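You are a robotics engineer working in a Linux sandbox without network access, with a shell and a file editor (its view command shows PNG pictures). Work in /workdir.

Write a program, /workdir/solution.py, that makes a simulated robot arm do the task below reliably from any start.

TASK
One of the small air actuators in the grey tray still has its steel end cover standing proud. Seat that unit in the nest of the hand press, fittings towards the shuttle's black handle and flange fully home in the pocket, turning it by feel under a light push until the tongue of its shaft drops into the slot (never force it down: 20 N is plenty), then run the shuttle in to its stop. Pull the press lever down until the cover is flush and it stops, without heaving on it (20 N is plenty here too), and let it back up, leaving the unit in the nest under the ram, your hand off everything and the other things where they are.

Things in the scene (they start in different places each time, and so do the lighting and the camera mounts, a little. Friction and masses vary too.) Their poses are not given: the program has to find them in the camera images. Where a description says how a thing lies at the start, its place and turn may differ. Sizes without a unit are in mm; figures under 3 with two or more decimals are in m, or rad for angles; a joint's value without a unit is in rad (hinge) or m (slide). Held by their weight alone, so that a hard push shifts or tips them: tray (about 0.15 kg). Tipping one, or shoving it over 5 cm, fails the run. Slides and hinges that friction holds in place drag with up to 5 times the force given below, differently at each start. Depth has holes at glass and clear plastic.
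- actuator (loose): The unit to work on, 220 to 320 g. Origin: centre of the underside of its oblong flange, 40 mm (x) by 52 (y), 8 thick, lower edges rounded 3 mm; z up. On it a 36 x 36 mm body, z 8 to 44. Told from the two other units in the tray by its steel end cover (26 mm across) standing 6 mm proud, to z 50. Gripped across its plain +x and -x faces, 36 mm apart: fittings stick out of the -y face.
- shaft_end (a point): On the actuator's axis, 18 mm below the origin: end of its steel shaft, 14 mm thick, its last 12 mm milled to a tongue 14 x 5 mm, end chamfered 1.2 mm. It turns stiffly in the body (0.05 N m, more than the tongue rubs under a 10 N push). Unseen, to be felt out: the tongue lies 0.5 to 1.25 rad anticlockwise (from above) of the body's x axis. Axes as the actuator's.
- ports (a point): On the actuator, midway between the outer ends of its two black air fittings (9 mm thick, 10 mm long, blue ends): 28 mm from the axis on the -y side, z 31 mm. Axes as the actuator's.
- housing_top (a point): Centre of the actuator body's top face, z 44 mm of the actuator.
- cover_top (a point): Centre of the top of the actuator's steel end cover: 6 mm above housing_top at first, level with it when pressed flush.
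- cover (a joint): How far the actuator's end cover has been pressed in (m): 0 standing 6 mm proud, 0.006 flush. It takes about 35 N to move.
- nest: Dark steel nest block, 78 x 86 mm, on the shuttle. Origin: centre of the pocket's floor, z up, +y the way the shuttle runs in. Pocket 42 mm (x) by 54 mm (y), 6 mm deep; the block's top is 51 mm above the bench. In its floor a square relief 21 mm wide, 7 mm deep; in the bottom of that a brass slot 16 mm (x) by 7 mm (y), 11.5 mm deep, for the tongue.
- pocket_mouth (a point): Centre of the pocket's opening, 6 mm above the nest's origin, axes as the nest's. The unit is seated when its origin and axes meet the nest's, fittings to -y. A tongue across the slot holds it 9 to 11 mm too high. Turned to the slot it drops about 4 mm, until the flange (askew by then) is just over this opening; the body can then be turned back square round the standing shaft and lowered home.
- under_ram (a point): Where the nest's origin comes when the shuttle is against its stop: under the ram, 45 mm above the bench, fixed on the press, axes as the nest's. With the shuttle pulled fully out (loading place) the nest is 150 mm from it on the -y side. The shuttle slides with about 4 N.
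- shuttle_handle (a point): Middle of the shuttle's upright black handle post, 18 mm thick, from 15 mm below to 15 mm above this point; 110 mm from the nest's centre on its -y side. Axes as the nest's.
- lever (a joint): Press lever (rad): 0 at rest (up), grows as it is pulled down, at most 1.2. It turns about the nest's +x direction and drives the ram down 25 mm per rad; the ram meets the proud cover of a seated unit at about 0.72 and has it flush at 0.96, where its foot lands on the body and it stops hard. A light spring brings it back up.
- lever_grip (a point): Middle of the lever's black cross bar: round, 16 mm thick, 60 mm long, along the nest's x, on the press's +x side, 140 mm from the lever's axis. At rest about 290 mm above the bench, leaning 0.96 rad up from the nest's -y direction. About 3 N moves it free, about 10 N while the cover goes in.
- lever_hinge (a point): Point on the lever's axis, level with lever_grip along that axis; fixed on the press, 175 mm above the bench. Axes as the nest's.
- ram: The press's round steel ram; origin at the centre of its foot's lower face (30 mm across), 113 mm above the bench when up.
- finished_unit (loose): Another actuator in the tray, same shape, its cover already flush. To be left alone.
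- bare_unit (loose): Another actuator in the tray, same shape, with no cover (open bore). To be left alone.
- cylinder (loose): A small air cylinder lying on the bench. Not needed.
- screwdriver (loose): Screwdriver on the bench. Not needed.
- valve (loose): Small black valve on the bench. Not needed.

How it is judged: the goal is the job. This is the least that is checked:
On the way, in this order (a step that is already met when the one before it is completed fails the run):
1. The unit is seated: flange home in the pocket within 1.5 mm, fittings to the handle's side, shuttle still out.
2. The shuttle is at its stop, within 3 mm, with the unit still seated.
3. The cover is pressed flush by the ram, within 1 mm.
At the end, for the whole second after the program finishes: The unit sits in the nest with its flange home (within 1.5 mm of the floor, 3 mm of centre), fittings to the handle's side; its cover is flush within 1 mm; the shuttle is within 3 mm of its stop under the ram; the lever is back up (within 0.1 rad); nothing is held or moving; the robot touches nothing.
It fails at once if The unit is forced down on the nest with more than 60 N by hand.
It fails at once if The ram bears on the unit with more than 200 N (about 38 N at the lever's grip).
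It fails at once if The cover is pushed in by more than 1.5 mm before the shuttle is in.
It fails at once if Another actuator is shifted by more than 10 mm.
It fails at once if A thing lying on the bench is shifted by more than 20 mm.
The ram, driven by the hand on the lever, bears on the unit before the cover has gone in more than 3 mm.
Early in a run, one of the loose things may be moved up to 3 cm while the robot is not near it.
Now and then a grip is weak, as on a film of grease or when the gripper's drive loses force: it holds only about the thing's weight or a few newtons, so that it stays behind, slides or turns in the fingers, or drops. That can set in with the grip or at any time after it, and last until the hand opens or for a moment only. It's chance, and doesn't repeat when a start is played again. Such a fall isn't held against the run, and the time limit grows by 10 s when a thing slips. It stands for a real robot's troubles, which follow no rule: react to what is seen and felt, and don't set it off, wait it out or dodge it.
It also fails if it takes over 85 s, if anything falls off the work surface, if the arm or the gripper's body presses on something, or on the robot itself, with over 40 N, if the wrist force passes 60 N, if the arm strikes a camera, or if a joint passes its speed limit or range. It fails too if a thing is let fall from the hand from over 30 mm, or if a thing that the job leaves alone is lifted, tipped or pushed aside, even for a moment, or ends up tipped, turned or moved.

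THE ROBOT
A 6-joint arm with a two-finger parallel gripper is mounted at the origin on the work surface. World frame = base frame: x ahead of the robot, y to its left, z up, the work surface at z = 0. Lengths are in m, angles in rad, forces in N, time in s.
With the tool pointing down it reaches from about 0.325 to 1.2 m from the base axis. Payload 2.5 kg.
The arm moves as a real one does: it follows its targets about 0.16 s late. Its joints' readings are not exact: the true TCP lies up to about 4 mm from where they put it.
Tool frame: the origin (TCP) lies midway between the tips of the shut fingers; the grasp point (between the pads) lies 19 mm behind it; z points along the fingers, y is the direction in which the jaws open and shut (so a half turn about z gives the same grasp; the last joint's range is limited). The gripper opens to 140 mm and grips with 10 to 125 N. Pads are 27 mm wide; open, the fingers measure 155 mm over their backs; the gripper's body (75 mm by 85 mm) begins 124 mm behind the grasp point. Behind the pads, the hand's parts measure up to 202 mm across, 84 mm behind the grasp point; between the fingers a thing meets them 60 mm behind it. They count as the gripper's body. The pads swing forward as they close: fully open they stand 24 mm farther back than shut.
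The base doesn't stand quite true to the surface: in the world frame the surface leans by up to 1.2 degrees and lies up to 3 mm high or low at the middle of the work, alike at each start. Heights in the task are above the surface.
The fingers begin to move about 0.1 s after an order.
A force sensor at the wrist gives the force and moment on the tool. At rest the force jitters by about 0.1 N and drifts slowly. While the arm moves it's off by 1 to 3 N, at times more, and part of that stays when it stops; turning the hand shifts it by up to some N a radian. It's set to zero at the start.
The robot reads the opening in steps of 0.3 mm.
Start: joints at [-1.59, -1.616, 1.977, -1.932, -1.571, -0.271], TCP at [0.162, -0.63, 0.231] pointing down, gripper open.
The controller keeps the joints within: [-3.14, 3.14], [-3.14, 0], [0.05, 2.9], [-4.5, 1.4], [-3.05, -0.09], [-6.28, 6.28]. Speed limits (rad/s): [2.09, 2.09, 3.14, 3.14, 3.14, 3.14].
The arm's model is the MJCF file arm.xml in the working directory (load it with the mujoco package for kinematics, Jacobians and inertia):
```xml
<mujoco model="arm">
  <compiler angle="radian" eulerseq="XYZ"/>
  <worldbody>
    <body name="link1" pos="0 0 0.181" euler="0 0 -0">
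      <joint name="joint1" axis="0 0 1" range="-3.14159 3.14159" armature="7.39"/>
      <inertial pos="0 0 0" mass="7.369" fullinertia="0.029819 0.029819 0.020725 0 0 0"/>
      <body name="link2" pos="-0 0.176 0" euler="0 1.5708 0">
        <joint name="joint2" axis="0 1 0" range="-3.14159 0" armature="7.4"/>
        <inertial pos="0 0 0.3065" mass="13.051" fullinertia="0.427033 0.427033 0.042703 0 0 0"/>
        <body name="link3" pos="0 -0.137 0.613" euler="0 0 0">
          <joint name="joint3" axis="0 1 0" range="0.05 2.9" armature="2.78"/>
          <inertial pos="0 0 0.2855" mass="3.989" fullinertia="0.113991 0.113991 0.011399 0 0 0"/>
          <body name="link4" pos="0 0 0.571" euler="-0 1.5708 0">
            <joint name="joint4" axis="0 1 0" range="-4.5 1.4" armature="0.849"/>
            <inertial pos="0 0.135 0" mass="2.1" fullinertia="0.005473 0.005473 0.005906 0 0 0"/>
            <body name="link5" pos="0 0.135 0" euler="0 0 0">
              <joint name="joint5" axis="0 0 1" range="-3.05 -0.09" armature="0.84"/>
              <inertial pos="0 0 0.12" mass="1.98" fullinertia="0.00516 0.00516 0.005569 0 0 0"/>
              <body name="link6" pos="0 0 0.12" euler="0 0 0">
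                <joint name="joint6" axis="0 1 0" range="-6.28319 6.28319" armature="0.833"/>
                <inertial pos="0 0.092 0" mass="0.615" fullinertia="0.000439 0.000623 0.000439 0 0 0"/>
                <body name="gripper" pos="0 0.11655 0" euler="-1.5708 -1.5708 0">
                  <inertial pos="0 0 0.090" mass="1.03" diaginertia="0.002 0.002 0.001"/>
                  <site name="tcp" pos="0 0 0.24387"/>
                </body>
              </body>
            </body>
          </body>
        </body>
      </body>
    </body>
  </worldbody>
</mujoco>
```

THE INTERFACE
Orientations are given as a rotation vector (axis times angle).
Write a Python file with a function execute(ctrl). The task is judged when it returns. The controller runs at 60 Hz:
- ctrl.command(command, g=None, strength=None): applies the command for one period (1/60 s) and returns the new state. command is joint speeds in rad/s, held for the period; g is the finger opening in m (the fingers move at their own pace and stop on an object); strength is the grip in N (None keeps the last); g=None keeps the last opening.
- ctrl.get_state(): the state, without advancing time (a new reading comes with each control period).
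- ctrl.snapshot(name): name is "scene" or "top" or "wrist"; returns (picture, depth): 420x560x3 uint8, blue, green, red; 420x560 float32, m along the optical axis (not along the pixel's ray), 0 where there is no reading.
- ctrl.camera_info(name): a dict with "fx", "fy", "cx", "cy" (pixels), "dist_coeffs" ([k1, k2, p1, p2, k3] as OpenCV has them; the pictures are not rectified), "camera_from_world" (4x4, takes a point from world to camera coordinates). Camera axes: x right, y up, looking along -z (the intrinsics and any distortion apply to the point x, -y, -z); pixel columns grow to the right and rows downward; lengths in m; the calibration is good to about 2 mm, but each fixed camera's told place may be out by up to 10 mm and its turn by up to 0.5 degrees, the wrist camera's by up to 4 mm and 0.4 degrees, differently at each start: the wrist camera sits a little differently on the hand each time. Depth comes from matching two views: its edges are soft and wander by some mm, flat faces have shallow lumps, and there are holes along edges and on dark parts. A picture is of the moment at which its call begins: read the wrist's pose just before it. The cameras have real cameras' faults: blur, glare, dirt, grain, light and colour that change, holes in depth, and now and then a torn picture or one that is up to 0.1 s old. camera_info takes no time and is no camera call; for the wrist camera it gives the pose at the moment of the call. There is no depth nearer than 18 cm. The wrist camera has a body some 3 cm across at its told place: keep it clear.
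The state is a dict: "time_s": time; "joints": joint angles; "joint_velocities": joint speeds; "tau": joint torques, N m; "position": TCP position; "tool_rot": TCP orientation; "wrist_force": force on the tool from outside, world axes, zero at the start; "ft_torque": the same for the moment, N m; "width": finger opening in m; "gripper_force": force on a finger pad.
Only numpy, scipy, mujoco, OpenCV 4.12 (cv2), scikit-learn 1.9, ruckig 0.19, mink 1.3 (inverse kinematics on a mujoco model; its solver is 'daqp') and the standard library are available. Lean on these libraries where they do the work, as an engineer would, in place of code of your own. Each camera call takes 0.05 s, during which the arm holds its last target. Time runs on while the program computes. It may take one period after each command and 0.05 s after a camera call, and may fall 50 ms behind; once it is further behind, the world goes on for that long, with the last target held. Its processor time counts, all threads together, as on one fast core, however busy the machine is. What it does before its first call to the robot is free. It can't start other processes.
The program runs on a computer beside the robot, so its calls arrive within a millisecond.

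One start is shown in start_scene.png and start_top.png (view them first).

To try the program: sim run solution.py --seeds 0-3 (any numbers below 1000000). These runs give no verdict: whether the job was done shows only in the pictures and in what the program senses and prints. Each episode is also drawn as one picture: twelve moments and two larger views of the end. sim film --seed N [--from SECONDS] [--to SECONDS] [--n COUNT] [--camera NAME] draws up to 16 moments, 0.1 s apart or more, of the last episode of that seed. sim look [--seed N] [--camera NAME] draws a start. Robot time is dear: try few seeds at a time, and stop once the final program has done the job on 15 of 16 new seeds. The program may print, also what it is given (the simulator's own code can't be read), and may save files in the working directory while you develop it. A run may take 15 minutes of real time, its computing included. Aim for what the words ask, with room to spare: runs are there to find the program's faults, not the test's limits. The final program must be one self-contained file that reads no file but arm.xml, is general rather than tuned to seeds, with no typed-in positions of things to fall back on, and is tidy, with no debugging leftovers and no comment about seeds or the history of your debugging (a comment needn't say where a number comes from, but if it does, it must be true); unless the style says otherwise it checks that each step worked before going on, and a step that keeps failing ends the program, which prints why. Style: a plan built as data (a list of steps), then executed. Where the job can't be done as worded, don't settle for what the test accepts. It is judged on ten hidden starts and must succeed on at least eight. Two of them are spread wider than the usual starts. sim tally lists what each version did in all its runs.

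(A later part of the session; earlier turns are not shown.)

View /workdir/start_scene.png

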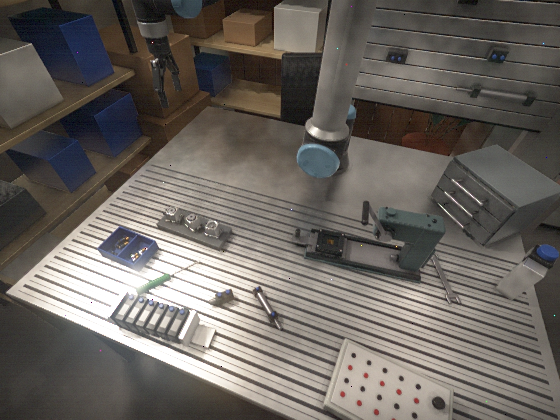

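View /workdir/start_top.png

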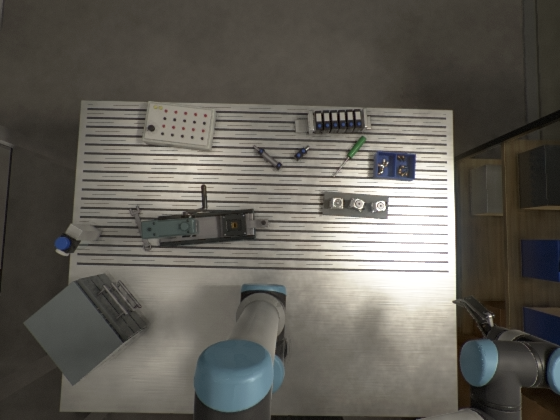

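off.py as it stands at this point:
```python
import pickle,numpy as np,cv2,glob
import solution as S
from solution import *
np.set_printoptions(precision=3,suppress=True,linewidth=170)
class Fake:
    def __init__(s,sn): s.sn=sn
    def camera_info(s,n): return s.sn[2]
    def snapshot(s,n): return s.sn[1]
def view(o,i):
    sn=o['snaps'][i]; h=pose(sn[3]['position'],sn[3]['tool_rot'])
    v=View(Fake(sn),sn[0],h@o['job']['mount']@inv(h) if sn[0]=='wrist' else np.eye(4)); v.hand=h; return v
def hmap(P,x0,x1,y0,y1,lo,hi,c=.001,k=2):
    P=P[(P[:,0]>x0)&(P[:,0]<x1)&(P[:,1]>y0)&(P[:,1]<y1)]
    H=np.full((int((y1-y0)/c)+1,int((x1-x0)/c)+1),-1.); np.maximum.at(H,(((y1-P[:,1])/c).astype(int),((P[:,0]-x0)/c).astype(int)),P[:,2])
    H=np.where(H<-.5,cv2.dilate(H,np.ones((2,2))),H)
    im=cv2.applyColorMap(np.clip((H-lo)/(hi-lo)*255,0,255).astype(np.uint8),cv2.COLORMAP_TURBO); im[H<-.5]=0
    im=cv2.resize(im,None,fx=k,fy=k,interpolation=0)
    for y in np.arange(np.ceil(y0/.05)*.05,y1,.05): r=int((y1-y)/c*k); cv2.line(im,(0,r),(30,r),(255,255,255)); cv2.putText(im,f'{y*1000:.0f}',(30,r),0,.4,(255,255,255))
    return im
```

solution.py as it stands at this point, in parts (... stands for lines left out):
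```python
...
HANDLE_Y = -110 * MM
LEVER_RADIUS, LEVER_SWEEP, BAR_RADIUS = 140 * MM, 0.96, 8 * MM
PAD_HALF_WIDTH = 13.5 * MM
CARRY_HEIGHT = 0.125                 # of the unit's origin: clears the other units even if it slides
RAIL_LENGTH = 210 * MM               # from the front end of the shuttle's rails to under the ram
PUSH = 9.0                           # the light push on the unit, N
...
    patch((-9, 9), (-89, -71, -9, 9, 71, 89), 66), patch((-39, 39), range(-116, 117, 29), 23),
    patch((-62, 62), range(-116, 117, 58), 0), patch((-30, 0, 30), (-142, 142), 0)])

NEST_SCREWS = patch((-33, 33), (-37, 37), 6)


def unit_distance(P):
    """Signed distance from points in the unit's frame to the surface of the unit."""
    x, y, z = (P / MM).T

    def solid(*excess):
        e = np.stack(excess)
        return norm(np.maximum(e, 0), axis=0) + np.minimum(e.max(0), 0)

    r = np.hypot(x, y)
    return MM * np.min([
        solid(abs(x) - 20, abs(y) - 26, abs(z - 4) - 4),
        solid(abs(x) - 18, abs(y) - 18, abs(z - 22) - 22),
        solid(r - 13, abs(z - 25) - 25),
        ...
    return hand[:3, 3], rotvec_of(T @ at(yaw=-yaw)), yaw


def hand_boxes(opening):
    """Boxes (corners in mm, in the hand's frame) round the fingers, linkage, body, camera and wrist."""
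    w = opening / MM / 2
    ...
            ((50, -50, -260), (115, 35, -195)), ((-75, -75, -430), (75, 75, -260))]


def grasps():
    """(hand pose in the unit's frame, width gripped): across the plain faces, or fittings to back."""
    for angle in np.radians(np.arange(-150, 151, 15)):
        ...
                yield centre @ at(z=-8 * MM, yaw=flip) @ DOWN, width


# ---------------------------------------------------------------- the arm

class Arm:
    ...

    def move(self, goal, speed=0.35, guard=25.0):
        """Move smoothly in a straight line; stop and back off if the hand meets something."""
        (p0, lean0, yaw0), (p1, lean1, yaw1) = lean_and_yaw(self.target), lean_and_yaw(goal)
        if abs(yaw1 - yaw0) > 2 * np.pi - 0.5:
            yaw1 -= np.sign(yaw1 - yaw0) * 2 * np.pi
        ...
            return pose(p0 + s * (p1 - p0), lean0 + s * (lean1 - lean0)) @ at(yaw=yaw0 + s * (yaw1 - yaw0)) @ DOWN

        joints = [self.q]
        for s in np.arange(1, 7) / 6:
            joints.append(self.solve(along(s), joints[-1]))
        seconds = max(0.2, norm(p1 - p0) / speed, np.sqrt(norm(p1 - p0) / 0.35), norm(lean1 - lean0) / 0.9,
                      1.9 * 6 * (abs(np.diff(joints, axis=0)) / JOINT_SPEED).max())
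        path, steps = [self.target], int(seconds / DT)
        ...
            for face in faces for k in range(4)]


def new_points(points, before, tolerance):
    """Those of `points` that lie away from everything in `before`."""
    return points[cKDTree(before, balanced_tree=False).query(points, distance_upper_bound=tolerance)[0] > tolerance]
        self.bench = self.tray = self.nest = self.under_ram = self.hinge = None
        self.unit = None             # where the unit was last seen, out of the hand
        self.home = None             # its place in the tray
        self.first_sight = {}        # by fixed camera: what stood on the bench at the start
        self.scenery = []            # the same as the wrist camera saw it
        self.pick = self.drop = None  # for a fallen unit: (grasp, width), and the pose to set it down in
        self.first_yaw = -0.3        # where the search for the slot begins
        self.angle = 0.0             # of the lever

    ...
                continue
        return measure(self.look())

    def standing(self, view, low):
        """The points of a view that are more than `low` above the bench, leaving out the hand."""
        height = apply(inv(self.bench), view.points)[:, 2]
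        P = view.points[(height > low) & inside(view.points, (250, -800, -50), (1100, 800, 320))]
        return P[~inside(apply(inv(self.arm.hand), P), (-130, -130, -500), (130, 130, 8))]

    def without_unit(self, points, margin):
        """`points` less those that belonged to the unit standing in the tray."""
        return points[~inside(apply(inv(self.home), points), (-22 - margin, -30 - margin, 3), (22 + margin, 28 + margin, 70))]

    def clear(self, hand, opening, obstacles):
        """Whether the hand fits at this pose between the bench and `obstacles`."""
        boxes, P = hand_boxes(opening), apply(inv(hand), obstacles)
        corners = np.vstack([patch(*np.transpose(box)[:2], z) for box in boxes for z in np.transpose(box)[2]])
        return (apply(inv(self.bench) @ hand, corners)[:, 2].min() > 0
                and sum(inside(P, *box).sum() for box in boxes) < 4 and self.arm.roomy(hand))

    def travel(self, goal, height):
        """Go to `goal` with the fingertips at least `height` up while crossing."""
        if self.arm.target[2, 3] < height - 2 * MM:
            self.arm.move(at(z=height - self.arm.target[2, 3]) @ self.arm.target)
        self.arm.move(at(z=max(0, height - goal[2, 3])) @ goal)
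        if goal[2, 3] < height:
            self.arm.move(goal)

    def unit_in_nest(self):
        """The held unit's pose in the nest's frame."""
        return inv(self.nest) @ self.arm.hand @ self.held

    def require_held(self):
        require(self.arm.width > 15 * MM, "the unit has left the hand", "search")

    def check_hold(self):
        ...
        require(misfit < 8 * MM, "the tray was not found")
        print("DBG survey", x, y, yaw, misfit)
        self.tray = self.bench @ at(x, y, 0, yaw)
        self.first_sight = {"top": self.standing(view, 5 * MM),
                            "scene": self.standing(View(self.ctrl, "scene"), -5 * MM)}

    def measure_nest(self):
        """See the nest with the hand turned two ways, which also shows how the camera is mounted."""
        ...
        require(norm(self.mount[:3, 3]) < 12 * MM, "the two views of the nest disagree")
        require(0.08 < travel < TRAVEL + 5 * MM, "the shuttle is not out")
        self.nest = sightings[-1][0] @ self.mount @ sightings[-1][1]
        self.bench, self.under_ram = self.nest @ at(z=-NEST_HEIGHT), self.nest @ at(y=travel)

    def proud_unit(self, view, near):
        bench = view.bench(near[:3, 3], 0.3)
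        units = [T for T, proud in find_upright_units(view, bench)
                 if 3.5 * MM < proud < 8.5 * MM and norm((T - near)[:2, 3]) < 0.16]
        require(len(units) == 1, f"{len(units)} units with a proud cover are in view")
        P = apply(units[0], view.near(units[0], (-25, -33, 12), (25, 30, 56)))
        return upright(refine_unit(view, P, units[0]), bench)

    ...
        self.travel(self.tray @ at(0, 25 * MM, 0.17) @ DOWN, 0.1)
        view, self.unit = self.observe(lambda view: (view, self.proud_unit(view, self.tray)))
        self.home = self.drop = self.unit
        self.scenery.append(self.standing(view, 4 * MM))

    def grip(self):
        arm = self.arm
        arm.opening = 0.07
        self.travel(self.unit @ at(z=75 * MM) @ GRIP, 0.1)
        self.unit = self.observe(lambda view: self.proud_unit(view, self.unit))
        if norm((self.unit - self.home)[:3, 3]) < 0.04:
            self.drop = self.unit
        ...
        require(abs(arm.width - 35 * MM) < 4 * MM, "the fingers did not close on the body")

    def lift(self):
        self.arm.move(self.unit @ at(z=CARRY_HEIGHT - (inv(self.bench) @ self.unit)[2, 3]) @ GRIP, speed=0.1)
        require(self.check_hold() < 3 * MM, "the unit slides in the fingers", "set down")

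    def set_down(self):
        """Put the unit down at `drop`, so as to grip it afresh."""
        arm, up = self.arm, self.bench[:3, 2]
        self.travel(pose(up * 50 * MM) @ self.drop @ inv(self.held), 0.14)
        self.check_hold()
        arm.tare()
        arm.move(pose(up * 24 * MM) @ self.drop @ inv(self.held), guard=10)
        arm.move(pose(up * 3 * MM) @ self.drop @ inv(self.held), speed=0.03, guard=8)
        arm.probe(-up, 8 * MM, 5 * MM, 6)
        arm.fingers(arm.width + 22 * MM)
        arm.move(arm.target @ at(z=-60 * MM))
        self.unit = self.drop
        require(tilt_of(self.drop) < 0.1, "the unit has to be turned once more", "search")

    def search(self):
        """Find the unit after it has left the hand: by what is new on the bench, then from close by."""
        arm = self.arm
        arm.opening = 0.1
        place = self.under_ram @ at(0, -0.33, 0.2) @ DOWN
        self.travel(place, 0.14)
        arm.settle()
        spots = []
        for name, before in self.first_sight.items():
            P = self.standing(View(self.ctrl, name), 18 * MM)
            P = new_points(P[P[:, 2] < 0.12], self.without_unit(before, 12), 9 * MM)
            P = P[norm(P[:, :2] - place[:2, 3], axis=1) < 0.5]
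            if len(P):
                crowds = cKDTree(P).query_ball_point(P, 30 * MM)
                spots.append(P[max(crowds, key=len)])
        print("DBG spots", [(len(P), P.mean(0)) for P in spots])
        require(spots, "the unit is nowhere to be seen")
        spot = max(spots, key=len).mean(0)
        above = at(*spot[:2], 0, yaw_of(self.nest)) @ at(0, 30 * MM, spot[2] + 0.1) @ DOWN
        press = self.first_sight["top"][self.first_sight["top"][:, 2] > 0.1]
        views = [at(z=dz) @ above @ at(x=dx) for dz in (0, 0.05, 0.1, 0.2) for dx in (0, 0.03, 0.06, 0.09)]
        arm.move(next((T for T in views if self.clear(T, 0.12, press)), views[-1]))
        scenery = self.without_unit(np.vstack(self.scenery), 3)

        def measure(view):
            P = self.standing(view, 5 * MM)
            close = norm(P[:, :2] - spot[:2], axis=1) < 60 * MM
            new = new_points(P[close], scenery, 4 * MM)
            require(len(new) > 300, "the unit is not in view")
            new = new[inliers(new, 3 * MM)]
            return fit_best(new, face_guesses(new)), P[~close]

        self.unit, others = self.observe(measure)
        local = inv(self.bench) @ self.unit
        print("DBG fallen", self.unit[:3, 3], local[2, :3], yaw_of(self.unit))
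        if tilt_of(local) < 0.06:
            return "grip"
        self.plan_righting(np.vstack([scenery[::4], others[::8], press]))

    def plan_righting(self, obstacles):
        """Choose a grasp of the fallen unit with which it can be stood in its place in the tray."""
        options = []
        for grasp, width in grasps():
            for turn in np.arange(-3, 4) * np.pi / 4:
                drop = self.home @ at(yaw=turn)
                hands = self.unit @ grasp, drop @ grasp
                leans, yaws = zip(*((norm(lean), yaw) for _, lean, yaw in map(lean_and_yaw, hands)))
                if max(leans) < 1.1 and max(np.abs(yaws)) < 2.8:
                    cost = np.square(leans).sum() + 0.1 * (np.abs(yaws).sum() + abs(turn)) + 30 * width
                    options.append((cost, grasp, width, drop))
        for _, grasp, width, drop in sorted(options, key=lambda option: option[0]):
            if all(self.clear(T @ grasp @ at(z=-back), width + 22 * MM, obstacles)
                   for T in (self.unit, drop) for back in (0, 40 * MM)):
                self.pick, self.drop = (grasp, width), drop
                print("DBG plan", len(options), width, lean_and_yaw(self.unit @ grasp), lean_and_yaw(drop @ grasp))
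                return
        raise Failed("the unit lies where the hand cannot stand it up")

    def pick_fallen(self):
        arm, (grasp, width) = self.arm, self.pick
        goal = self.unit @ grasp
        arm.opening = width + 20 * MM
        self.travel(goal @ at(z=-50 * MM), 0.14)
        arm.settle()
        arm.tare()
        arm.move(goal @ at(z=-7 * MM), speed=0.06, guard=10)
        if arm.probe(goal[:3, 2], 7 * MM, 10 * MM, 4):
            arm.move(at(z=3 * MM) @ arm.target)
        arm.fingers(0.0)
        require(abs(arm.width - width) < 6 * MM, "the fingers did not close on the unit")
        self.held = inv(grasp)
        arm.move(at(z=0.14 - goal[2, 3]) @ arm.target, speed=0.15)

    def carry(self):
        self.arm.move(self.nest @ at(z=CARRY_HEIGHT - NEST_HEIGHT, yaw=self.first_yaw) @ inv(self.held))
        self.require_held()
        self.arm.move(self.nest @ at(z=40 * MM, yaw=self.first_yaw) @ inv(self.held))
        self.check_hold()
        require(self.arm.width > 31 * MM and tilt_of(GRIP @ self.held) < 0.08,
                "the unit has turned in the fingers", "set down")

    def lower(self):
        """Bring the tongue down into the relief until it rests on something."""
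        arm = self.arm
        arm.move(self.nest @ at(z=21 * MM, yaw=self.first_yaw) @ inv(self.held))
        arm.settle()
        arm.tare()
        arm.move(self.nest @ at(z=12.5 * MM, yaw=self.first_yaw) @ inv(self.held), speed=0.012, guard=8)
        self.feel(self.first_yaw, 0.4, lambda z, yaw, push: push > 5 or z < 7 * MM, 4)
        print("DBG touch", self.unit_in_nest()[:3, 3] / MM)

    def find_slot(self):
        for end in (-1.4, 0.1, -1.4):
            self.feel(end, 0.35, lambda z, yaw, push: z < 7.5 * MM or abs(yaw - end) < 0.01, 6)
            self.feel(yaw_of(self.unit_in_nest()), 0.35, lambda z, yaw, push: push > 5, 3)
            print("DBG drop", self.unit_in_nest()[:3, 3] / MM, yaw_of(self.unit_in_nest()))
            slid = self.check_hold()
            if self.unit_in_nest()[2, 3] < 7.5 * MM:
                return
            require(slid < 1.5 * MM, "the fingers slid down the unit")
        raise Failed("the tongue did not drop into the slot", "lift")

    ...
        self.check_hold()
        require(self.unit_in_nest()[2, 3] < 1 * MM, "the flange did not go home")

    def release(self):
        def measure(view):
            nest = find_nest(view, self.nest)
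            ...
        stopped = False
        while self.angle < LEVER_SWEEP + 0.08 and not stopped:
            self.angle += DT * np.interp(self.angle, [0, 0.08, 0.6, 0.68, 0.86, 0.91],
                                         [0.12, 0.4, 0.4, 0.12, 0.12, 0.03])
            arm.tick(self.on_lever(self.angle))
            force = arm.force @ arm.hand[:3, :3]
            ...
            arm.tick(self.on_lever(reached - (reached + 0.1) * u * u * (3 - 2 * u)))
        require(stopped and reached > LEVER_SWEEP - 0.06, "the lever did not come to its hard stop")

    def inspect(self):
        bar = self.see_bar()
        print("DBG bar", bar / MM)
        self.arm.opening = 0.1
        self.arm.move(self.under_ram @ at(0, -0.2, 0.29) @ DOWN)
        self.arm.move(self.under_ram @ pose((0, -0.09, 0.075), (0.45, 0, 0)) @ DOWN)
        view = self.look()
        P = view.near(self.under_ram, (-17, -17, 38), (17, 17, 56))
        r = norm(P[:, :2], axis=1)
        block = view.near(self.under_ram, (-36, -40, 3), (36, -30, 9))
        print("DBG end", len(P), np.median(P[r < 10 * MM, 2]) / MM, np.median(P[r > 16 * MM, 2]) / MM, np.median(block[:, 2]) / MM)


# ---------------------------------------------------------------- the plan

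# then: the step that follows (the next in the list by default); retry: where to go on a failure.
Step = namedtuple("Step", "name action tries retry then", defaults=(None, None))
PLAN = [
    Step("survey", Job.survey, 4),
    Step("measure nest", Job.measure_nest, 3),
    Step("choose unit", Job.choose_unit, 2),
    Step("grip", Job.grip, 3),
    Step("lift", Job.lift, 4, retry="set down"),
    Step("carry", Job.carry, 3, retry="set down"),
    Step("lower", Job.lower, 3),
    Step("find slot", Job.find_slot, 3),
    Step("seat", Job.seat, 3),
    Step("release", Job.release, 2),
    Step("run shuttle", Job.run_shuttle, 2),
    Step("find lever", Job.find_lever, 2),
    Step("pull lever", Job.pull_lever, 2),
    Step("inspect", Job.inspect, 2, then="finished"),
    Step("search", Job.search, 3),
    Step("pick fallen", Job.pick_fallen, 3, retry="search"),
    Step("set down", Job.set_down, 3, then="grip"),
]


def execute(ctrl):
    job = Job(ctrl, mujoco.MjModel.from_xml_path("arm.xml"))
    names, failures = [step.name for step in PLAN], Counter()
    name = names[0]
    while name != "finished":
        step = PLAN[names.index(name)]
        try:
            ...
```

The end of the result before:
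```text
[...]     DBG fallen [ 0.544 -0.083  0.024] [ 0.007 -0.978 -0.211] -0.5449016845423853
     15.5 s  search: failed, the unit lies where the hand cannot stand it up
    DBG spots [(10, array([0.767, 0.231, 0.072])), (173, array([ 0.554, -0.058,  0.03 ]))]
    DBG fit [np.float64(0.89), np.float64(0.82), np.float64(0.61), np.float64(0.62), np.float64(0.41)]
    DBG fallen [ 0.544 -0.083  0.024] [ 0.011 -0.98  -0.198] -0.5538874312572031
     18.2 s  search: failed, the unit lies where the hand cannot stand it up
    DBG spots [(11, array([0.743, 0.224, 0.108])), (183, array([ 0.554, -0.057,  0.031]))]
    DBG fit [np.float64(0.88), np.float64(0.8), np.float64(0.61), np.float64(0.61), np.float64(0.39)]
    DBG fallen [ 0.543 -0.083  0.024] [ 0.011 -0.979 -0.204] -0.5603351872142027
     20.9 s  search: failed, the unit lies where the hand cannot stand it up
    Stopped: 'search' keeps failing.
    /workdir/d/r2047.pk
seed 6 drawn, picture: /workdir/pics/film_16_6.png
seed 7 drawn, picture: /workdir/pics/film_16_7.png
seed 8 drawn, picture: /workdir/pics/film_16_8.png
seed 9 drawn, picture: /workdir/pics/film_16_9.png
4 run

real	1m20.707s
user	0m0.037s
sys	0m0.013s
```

```bash
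cd /workdir; python -c "
import pickle,cv2,numpy as np
a=[]
for f in ('2060','2047','2321'):
    o=pickle.load(open(f'd/r{f}.pk','rb')); i=[k for k,s in enumerate(o['snaps']) if s[0]=='scene'][1]
    a.append(np.vstack([o['snaps'][i][1][0],o['snaps'][i+1][1][0]]))
cv2.imwrite('m.png',np.hstack(a))"
```

View /workdir/m.png

View /workdir/pics/film_16_6.png

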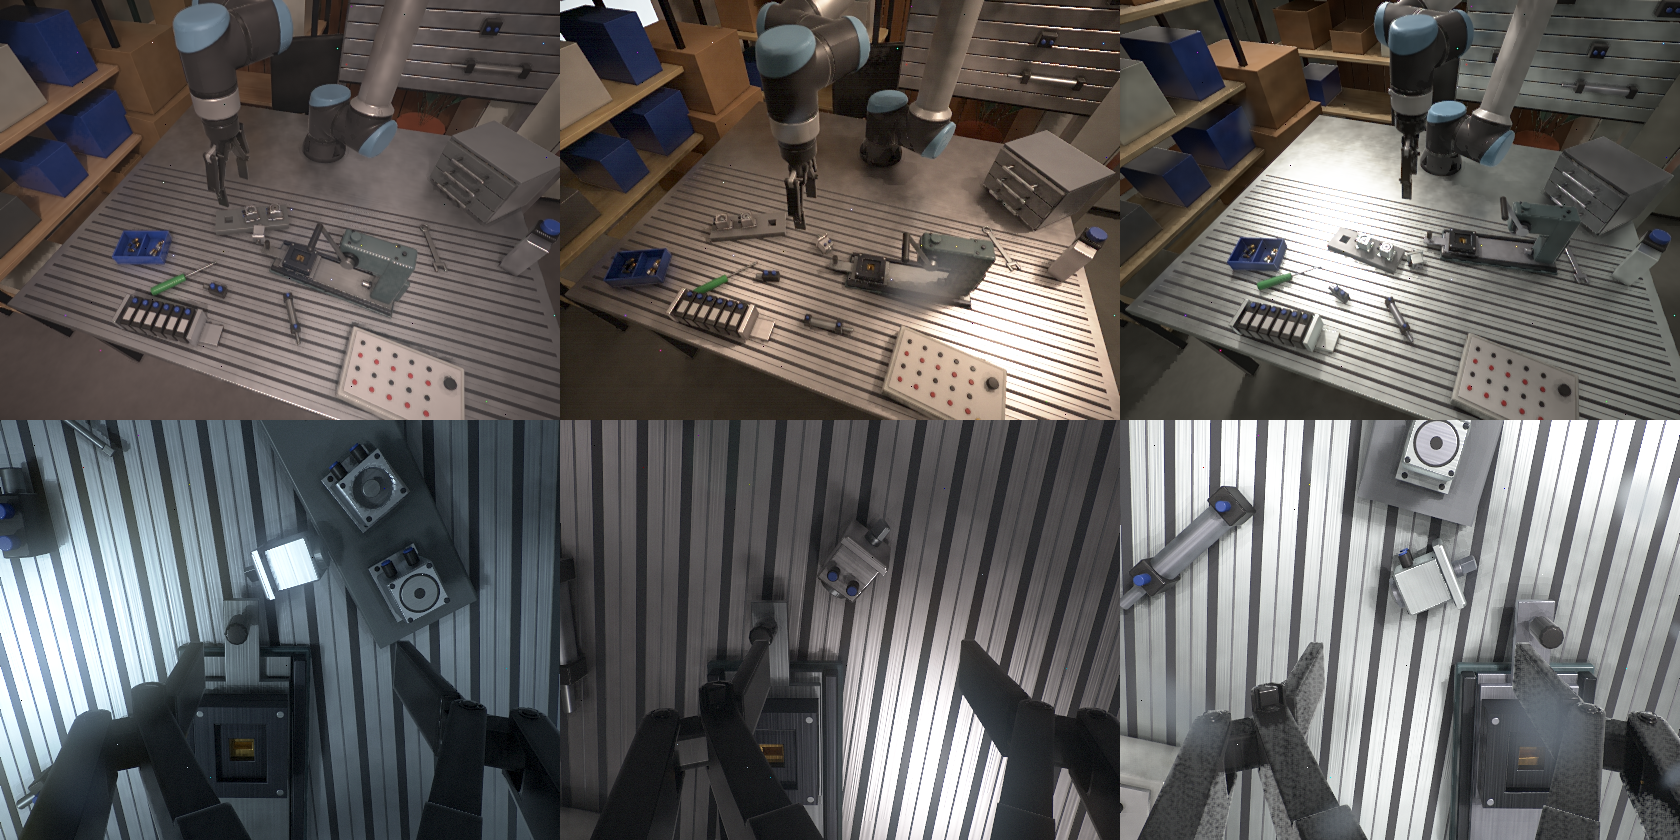

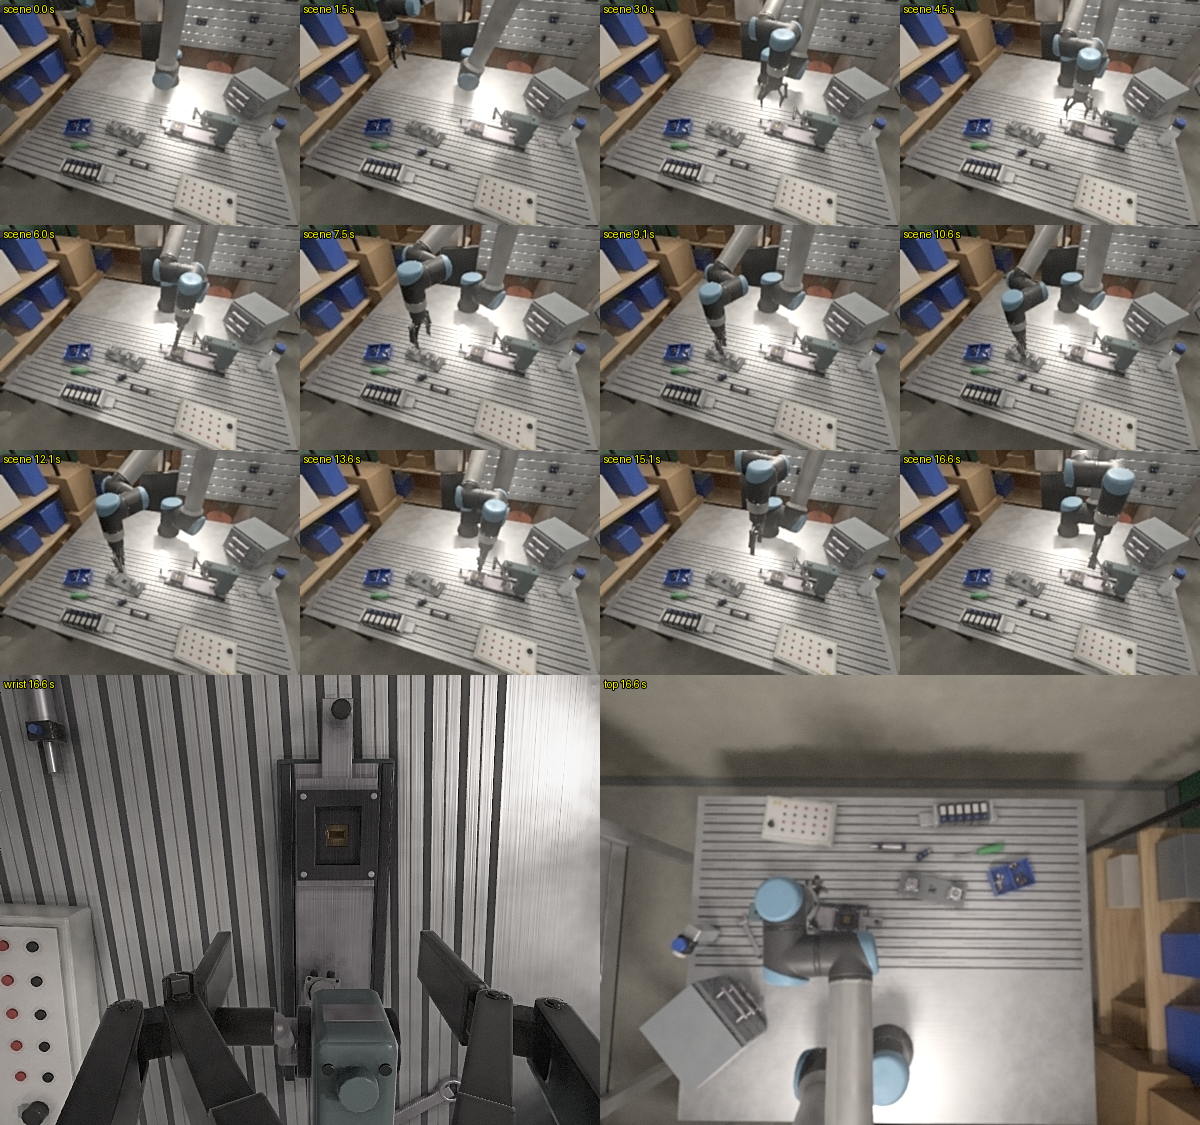

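```bash
cd /workdir; cat > ed.py <<'E'
s=open('solution.py').read()
def rep(a,b,n=1):
    global s
    assert s.count(a)>=1,a
    s=s.replace(a,b) if n==0 else s.replace(a,b,n)
def between(a,b,new):
    global s
    i=s.index(a); j=s.index(b,i); s=s[:i]+new+s[j:]
def save(): open('solution.py','w').write(s)
E
python - <<'E'
exec(open('ed.py').read())
rep('''CARRY_HEIGHT = 0.125                 # of the unit's origin: clears the other units even if it slides''','''CARRY_HEIGHT = 0.108                 # of the unit's origin: its shaft clears the other units''')
rep('''NEST_SCREWS = patch((-33, 33), (-37, 37), 6)
''','''NEST_SCREWS = patch((-33, 33), (-37, 37), 6)

# Points on the tall parts of the press, from under the ram: head, column, lever arm and bar.
PRESS_TOWER = np.vstack(
    [patch(range(-35, 51, 17), range(-35, 160, 15), z) for z in range(70, 200, 20)]
    + [patch((-35, 0, 35), range(60, 160, 20), z) for z in range(-20, 70, 20)]
    + [patch((38, 46, 54), (-0.7 * rise - 6, -0.7 * rise + 6), 130 + rise) for rise in range(0, 120, 8)]
    + [patch(range(38, 128, 8), (-88, -80, -72), z) for z in (237, 253)])

# The unit lying on a flat bench: on either plain face, on its fittings, on its back.
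LYING = [pose(np.multiply(p, MM), rotvec) for p, rotvec in (
    ((-25, 0, 20.5), (0, 1.62, 0)), ((25, 0, 20.5), (0, -1.62, 0)),
    ((0, 25, 25.7), (1.48, 0, 0)), ((0, -25, 27.2), (-1.79, 0, 0)))]
''')
rep('''def hand_boxes(opening):''','''def hand_path(start, goal):
    """The hand's pose at s = 0..1 between two poses; it never leans more than at either end."""
    (p0, lean0, yaw0), (p1, lean1, yaw1) = lean_and_yaw(start), lean_and_yaw(goal)
    if abs(yaw1 - yaw0) > 2 * np.pi - 0.5:
        yaw1 -= np.sign(yaw1 - yaw0) * 2 * np.pi
    return lambda s: pose(p0 + s * (p1 - p0), lean0 + s * (lean1 - lean0)) @ at(yaw=yaw0 + s * (yaw1 - yaw0)) @ DOWN


def hand_boxes(opening):''')
between('        (p0, lean0, yaw0), (p1, lean1, yaw1) = lean_and_yaw(self.target)','        for s in np.arange(1, 7)','''        along, joints = hand_path(self.target, goal), [self.q]
        distance, lean = norm((goal - self.target)[:3, 3]), norm((goal - self.target)[:3, 2])
''')
rep('norm(p1 - p0) / speed, np.sqrt(norm(p1 - p0) / 0.35), norm(lean1 - lean0) / 0.9','distance / speed, np.sqrt(distance / 0.35), lean / 0.9')
between('def grasps():','# ---------------------------------------------------------------- the arm','''def all_grasps():
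    """(hand pose in the unit's frame, width gripped): across the plain faces, or fittings to back."""
    for angle in np.radians(np.arange(-150, 151, 15)):
        options = [(pose((0, 0, (27 if abs(angle) < 1.6 else 12) * MM), (angle, 0, 0)), 36 * MM)]
        if abs(angle) < 1.6:
            options.append((at(0, -5 * MM, 31 * MM, np.pi / 2) @ pose(rotvec=(angle, 0, 0)), 46 * MM))
        for centre, width in options:
            for flip in (0, np.pi):
                yield centre @ at(z=-8 * MM, yaw=flip) @ DOWN, width


GRASPS = list(all_grasps())


''')
rep('''def new_points(''','''def thin(points, cell):
    """One of the points in each cubic cell."""
    return points[np.unique(np.floor(points / cell).astype(int) @ (1 << 20, 1 << 10, 1), return_index=True)[1]]


def new_points(''')
between('        self.first_sight = {} ','        self.first_yaw','''        self.top_view = self.scene_view = None   # the bench before the unit was lifted
        self.scenery = []            # points on the things near the work, from the wrist camera
        self.obstacles = None        # points on everything but the unit, once it has fallen
        self.drop = None             # where to set the unit down
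        self.pick = None             # the grasp of a fallen unit, and the width it grips
        self.ruled_out = []          # places where a search found something else
''')
between('    def standing','    def travel','''    def standing(self, view, low):
        """The points of a view that are more than `low` above the bench, leaving out the hand."""
        height = apply(inv(self.bench), view.points)[:, 2]
        P = view.points[(height > low) & inside(view.points, (250, -800, -50), (1100, 800, 320))]
        return P[~inside(apply(inv(self.arm.hand), P), (-130, -130, -500), (130, 130, 8))]

    def without_unit(self, points, margin):
        """`points` less those within `margin` mm of the unit as it first stood in the tray."""
        half = np.array([22, 29]) + margin
        return points[~inside(apply(inv(self.home), points), (*-half, 3), (*half, 70))]

    def clear(self, hand, opening):
        """Whether the hand fits at this pose between the bench and the obstacles."""
        boxes = hand_boxes(opening)
        centres, halves = np.mean(boxes, axis=1) * MM, np.ptp(boxes, axis=1) * MM / 2
        local = inv(self.bench) @ hand
        if (apply(local, centres)[:, 2] - halves @ abs(local[2, :3])).min() < -3 * MM:
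            return False
        P = apply(inv(hand), self.obstacles)
        P = P[abs(P[:, :2]).max(1) < 0.12]
        return np.all(abs(P[:, None] - centres) < halves, axis=2).sum() < 2

    def transfer(self, goal):
        """Go to `goal`, crossing as low as the obstacles allow."""
        for height in (0.13, 0.17, 0.22, 0.28, 0.34):
            path = hand_path(*(at(z=max(0, height - T[2, 3])) @ T for T in (self.arm.target, goal)))
            if self.obstacles is None or all(self.clear(path(s), 0.1) for s in np.linspace(0.1, 0.9, 9)):
                break
        self.travel(goal, height)

''')
rep('''        self.first_sight = {"top": self.standing(view, 5 * MM),
                            "scene": self.standing(View(self.ctrl, "scene"), -5 * MM)}
''','''        self.top_view = view
''')
rep('''        self.scenery.append(self.standing(view, 4 * MM))
''','''        self.scenery.append(self.standing(view, 4 * MM))
        self.scene_view = View(self.ctrl, "scene")
''')
rep('''        self.bench, self.under_ram = self.nest @ at(z=-NEST_HEIGHT), self.nest @ at(y=travel)
''','''        self.bench, self.under_ram = self.nest @ at(z=-NEST_HEIGHT), self.nest @ at(y=travel)
        return "pull shuttle out" if travel < TRAVEL - 26 * MM else None

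    def pull_shuttle_out(self):
        """Make room between the hand and the lever when the nest stands well short of its loading place."""
        self.slide_shuttle((inv(self.nest) @ self.under_ram)[1, 3] - TRAVEL)
        self.scenery = []
''')
rep('''        self.travel(self.unit @ at(z=75 * MM) @ GRIP, 0.1)
''','''        self.travel(self.unit @ at(z=70 * MM) @ GRIP, 0.1)
''')
rep('''        self.arm.move(self.unit @ at(z=CARRY_HEIGHT - (inv(self.bench) @ self.unit)[2, 3]) @ GRIP, speed=0.1)
''','''        rise = CARRY_HEIGHT - (inv(self.bench) @ self.arm.target @ self.held)[2, 3]
        self.arm.move(pose(self.bench[:3, 2] * rise) @ self.arm.target, speed=0.1)
''')
between('    def set_down','    def carry','''    def set_down(self):
        """Put the unit down at `drop`, so as to grip it afresh."""
        arm, up = self.arm, self.bench[:3, 2]
        self.transfer(pose(up * 55 * MM) @ self.drop @ inv(self.held))
        self.check_hold()
        arm.tare()
        arm.move(pose(up * 24 * MM) @ self.drop @ inv(self.held), guard=10)
        arm.move(pose(up * 3 * MM) @ self.drop @ inv(self.held), speed=0.04, guard=8)
        require(arm.probe(-up, 12 * MM, 6 * MM, 5) or arm.force[2] > 1.2, "the unit met nothing to rest on")
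        arm.fingers(arm.width + 22 * MM)
        arm.move(arm.target @ at(z=-55 * MM))
        self.unit = self.drop
        return "see fallen" if tilt_of(self.drop) > 0.1 else "grip"

    def search(self):
        """Find roughly where the unit fell, by what is new in the scene camera's view."""
        self.arm.opening = 0.1
        self.transfer(self.under_ram @ at(0, -0.33, 0.16) @ DOWN)
        self.arm.settle()
        P = self.standing(View(self.ctrl, "scene"), 18 * MM)
        P = P[(P[:, 2] < 0.12) & (norm(P[:, :2] - self.arm.hand[:2, 3], axis=1) < 0.5)]
        P = new_points(P, self.without_unit(self.standing(self.scene_view, -10 * MM), 12), 9 * MM)
        for place in self.ruled_out:
            P = P[norm(P - place, axis=1) > 40 * MM]
        require(len(P) > 20, "the unit is nowhere to be seen")
        spot = P[max(cKDTree(P).query_ball_point(P, 30 * MM), key=len)].mean(0)
        self.unit = pose(spot) @ at(z=-25 * MM)
        near = np.vstack([thin(self.without_unit(np.vstack(self.scenery), 3), 5 * MM),
                          apply(self.under_ram, PRESS_TOWER)])
        far = new_points(self.without_unit(self.standing(self.top_view, 12 * MM), 20), near, 35 * MM)
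        self.obstacles = np.vstack([near, thin(far, 12 * MM)])

    def see_fallen(self):
        """Measure the fallen unit's pose from close by and plan how to stand it up."""
        spot = apply(self.unit, (0, 0, 25 * MM))
        views = (pose(spot) @ at(yaw=yaw_of(self.nest)) @ at(0, y, z) @ DOWN
                 for z in (0.09, 0.14, 0.2, 0.3) for y in (0.03, 0, -0.04))
        above = next((T for T in views if self.clear(T, 0.11)), None)
        require(above is not None, "the unit lies where the hand cannot look at it")
        self.arm.opening = 0.1
        self.transfer(above)
        scenery = self.without_unit(np.vstack(self.scenery), 3)

        def measure(view):
            P = self.standing(view, 5 * MM)
            P = new_points(P[norm(P[:, :2] - spot[:2], axis=1) < 60 * MM], scenery, 4 * MM)
            require(len(P) > 300, "the unit is not in view")
            P = P[inliers(P, 3 * MM)]
            return fit_best(P, face_guesses(P))

        self.ruled_out.append(spot)
        self.unit = self.observe(measure)
        self.ruled_out.clear()
        print("DBG fallen", self.unit[:3, 3], (inv(self.bench) @ self.unit)[2, :3], yaw_of(self.unit))
        if tilt_of(inv(self.bench) @ self.unit) < 0.06:
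            return "grip"
        self.pick, self.drop = self.plan_righting()
        print("DBG plan", self.pick[1], lean_and_yaw(self.unit @ self.pick[0]), lean_and_yaw(self.drop @ self.pick[0]), tilt_of(self.drop))

    def usable_grasps(self, unit):
        """{index in GRASPS: awkwardness} of the grasps that the hand has room for, the unit being at `unit`."""
        usable = {}
        for i, (grasp, width) in enumerate(GRASPS):
            hand = unit @ grasp
            lean, yaw = tilt_of(hand @ inv(DOWN)), yaw_of(hand @ inv(DOWN))
            if lean < 1.1 and abs(yaw) < 2.8 and self.clear(hand, width + 20 * MM) \\
                    and self.clear(hand @ at(z=-45 * MM), width + 20 * MM) and self.arm.roomy(hand):
                usable[i] = lean ** 2 + 0.1 * abs(yaw) + 20 * width
        return usable

    def plan_righting(self):
        """A grasp and where to take the unit: upright into the tray, or first to a free patch of bench."""
        def best_move(picks, places):
            moves = [(cost + picks[i], i, k) for k, (_, grasps) in enumerate(places)
                     for i, cost in grasps.items() if i in picks]
            return moves and (GRASPS[min(moves)[1]], places[min(moves)[2]][0])

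        picks = self.usable_grasps(self.unit)
        require(picks, "the hand has no room to grip the unit where it lies")
        homes = [(T, self.usable_grasps(T)) for T in (self.home @ at(yaw=a) for a in (0, -0.8, 0.8, -1.6, 1.6))]
        if move := best_move(picks, homes):
            return move
        P = self.top_view.near(self.bench, (-2000, -2000, -8), (2000, 2000, 8))
        P = apply(self.bench, thin(P, 20 * MM) * (1, 1, 0))
        P = P[(norm(P[:, :2], axis=1) > 0.45) & (norm(P - self.tray[:3, 3], axis=1) < 0.3)]
        room = np.minimum(cKDTree(self.obstacles[:, :2]).query(P[:, :2])[0], 0.1)
        free = apply(inv(self.bench), P[np.argmax(room - 0.03 * norm(P - self.unit[:3, 3], axis=1))])
        for lying in sorted(LYING, key=lambda T: -T[2, :3] @ self.unit[2, :3]):
            for yaw in np.arange(8) * np.pi / 4:
                place = self.bench @ at(*free, yaw) @ lying
                grasps = self.usable_grasps(place)
                if best_move(grasps, homes) and (move := best_move(picks, [(place, grasps)])):
                    return move
        raise Failed("there is no way to stand the unit up")

    def pick_fallen(self):
        arm, (grasp, width) = self.arm, self.pick
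        goal = self.unit @ grasp
        arm.opening = width + 18 * MM
        self.transfer(goal @ at(z=-45 * MM))
        arm.settle()
        arm.tare()
        arm.move(goal @ at(z=-6 * MM), speed=0.06, guard=10)
        if arm.probe(goal[:3, 2], 6 * MM, 10 * MM, 4):
            arm.move(at(z=3 * MM) @ arm.target)
        arm.fingers(0.0)
        self.held = inv(grasp)
        if abs(arm.width - width) > 7 * MM:
            arm.fingers(width + 18 * MM)
            arm.move(goal @ at(z=-45 * MM))
            raise Failed("the fingers did not close on the unit")
        arm.move(at(z=0.13 - goal[2, 3]) @ arm.target, speed=0.15)

''')
rep('''yaw=self.first_yaw) @ inv(self.held))
        self.require_held()''','''yaw=self.first_yaw) @ inv(self.held),
                      speed=0.22)
        self.require_held()''')
between('    def find_slot','    def release','''    def check_upright_hold(self):
        slid = self.check_hold()
        require(self.arm.width > 31 * MM and tilt_of(GRIP @ self.held) < 0.01,
                "the unit has turned in the fingers", "set down")
        return slid

    def find_slot(self):
        """Turn the unit clockwise under the light push until its tongue drops; failing that, back again."""
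        self.first_yaw = 0.0
        for end in (-1.4, 0.1):
            self.feel(end, 0.35, lambda z, yaw, push: z < 7.5 * MM or abs(yaw - end) < 0.01, 6)
            self.feel(yaw_of(self.unit_in_nest()), 0.35, lambda z, yaw, push: push > 5, 3)
            print("DBG drop", self.unit_in_nest()[:3, 3] / MM, yaw_of(self.unit_in_nest()))
            slid = self.check_upright_hold()
            if self.unit_in_nest()[2, 3] < 7.5 * MM:
                return
            require(slid < 1.5 * MM, "the fingers slid down the unit")
        raise Failed("the tongue did not drop into the slot", "lift")

    def seat(self):
        """Turn the body back square round the standing shaft and let the flange down into the pocket."""
        self.feel(0, 0.6, lambda z, yaw, push: z < 1.5 * MM and abs(yaw) < 0.02 and push > 7, 7)
        print("DBG home", self.unit_in_nest()[:3, 3] / MM, yaw_of(self.unit_in_nest()))
        slid = self.check_upright_hold()
        require(self.unit_in_nest()[2, 3] < 1 * MM, "the flange did not go home", "seat" if slid > MM else "lift")

''')
rep('''        self.check_hold()
        require(self.arm.width > 31 * MM and tilt_of(GRIP @ self.held) < 0.08,
                "the unit has turned in the fingers", "set down")
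''','''        self.check_upright_hold()
''')
rep('[0.12, 0.4, 0.4, 0.12, 0.12, 0.03]','[0.15, 0.45, 0.45, 0.14, 0.14, 0.035]')
between('    def inspect','# ---------------------------------------------------------------- the plan','''    def inspect(self):
        """See that the lever is back up, the unit still home and its cover flush."""
        def measure(view):
            top = view.near(self.under_ram, (-16, -16, 38), (16, 16, 56))
            r = norm(top[:, :2], axis=1)
            parts = top[r < 10 * MM], top[r > 15 * MM], view.near(self.under_ram, (-36, -40, 2), (36, -30, 10))
            require(min(map(len, parts)) > 30, "the unit is not to be seen under the ram")
            return [np.median(P[:, 2]) for P in parts]

        bar = apply(inv(self.hinge) @ self.under_ram, self.see_bar())
        require(np.arctan2(bar[2], -bar[1]) > LEVER_SWEEP - 0.08, "the lever has not come back up")
        self.arm.opening = 0.1
        self.arm.move(self.under_ram @ at(0.03, -0.2, 0.29) @ DOWN)
        self.arm.move(self.under_ram @ pose((0, -0.09, 0.075), (0.45, 0, 0)) @ DOWN)
        cover, body, block = self.observe(measure)
        lifted = body - BODY_TOP - (block - 6 * MM)
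        print(f"The cover stands {(cover - body) / MM:.1f} mm proud, the flange {lifted / MM:.1f} mm off the floor.")
        require(lifted < 1.5 * MM, "the unit is no longer seated")
        require(cover - body < 1 * MM, "the cover is not flush", "find lever")


''')
between('PLAN = [','def execute','''PLAN = [
    Step("survey", Job.survey, 4),
    Step("measure nest", Job.measure_nest, 3),
    Step("choose unit", Job.choose_unit, 2),
    Step("grip", Job.grip, 3),
    Step("lift", Job.lift, 4, retry="set down"),
    Step("carry", Job.carry, 3, retry="set down"),
    Step("lower", Job.lower, 3, retry="lift"),
    Step("find slot", Job.find_slot, 4),
    Step("seat", Job.seat, 4),
    Step("release", Job.release, 2),
    Step("run shuttle in", Job.run_shuttle, 2),
    Step("find lever", Job.find_lever, 2),
    Step("pull lever", Job.pull_lever, 2, retry="find lever"),
    Step("inspect", Job.inspect, 2, then="finished"),
    # Side steps, taken only when one of the above calls for them.
    Step("pull shuttle out", Job.pull_shuttle_out, 2, then="measure nest"),
    Step("search", Job.search, 3),
    Step("see fallen", Job.see_fallen, 3, retry="search"),
    Step("pick fallen", Job.pick_fallen, 3, retry="see fallen"),
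    Step("set down", Job.set_down, 3),
]


''')
save()
E
cat > offplan.py <<'E'
from off import *
import sys,time,mujoco
class C(Fake):
    def get_state(s): return s.sn[3]
for f in sys.argv[1:]:
    o=pickle.load(open(f,'rb')); j=Job(C(o['snaps'][-1]),mujoco.MjModel.from_xml_path('arm.xml')); vars(j).update(o['job'])
    if j.obstacles is None:
        j.top_view=view(o,0)
        near = np.vstack([thin(j.without_unit(np.vstack(j.scenery), 3), 5 * MM),apply(j.under_ram, PRESS_TOWER)])
        far = new_points(j.without_unit(j.standing(j.top_view, 12 * MM), 20), near, 35 * MM)
        j.obstacles = np.vstack([near, thin(far, 12 * MM)])
    t=time.process_time(); print(len(j.obstacles),[(i,round(c,2)) for i,c in j.usable_grasps(j.unit).items()],time.process_time()-t)
    try: (g,w),d=j.plan_righting(); print(w,lean_and_yaw(j.unit@g),lean_and_yaw(d@g),tilt_of(d))
    except Failed as e: print(e)
    print(time.process_time()-t)
E
OMP_NUM_THREADS=1 python offplan.py d/r2060.pk d/r2047.pk
python -c "
from off import *
import itertools
g=np.array(list(itertools.product(np.arange(-30,31,1.),np.arange(-30,31,1.),np.arange(-20,52,1.))))*MM; g=g[unit_distance(g)<=1e-9]
print([apply(T,g)[:,2].min()*1000 for T in LYING])
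o=pickle.load(open('d/r2060.pk','rb'))
for i,s in enumerate(o['snaps'][:7]):
  if s[0]=='wrist':
    v=view(o,i); print([round(p*1000,2) for T,p in find_upright_units(v,v.bench(o['job']['tray'][:3,3],.3))])
"
```

```text
8843 [] 0.03712679899999993
the hand has no room to grip the unit where it lies
0.07367682399999997
8749 [(52, np.float64(1.0)), (53, np.float64(1.2)), (56, np.float64(0.82)), (57, np.float64(1.02)), (60, np.float64(0.78)), (61, np.float64(0.98)), (62, np.float64(0.87)), (63, np.float64(1.08)), (64, np.float64(1.1)), (65, np.float64(1.31)), (66, np.float64(1.47)), (67, np.float64(1.68))] 0.04738821400000004
there is no way to stand the unit up
1.192230822
[np.float64(0.13073455527615532), np.float64(0.13073455527615532), np.float64(-0.19290195797864312), np.float64(0.06281689433451296)]
[]
[np.float64(1.39)]
[np.float64(1.01), np.float64(-8.86), np.float64(6.31)]
[np.float64(6.33)]
[]
```

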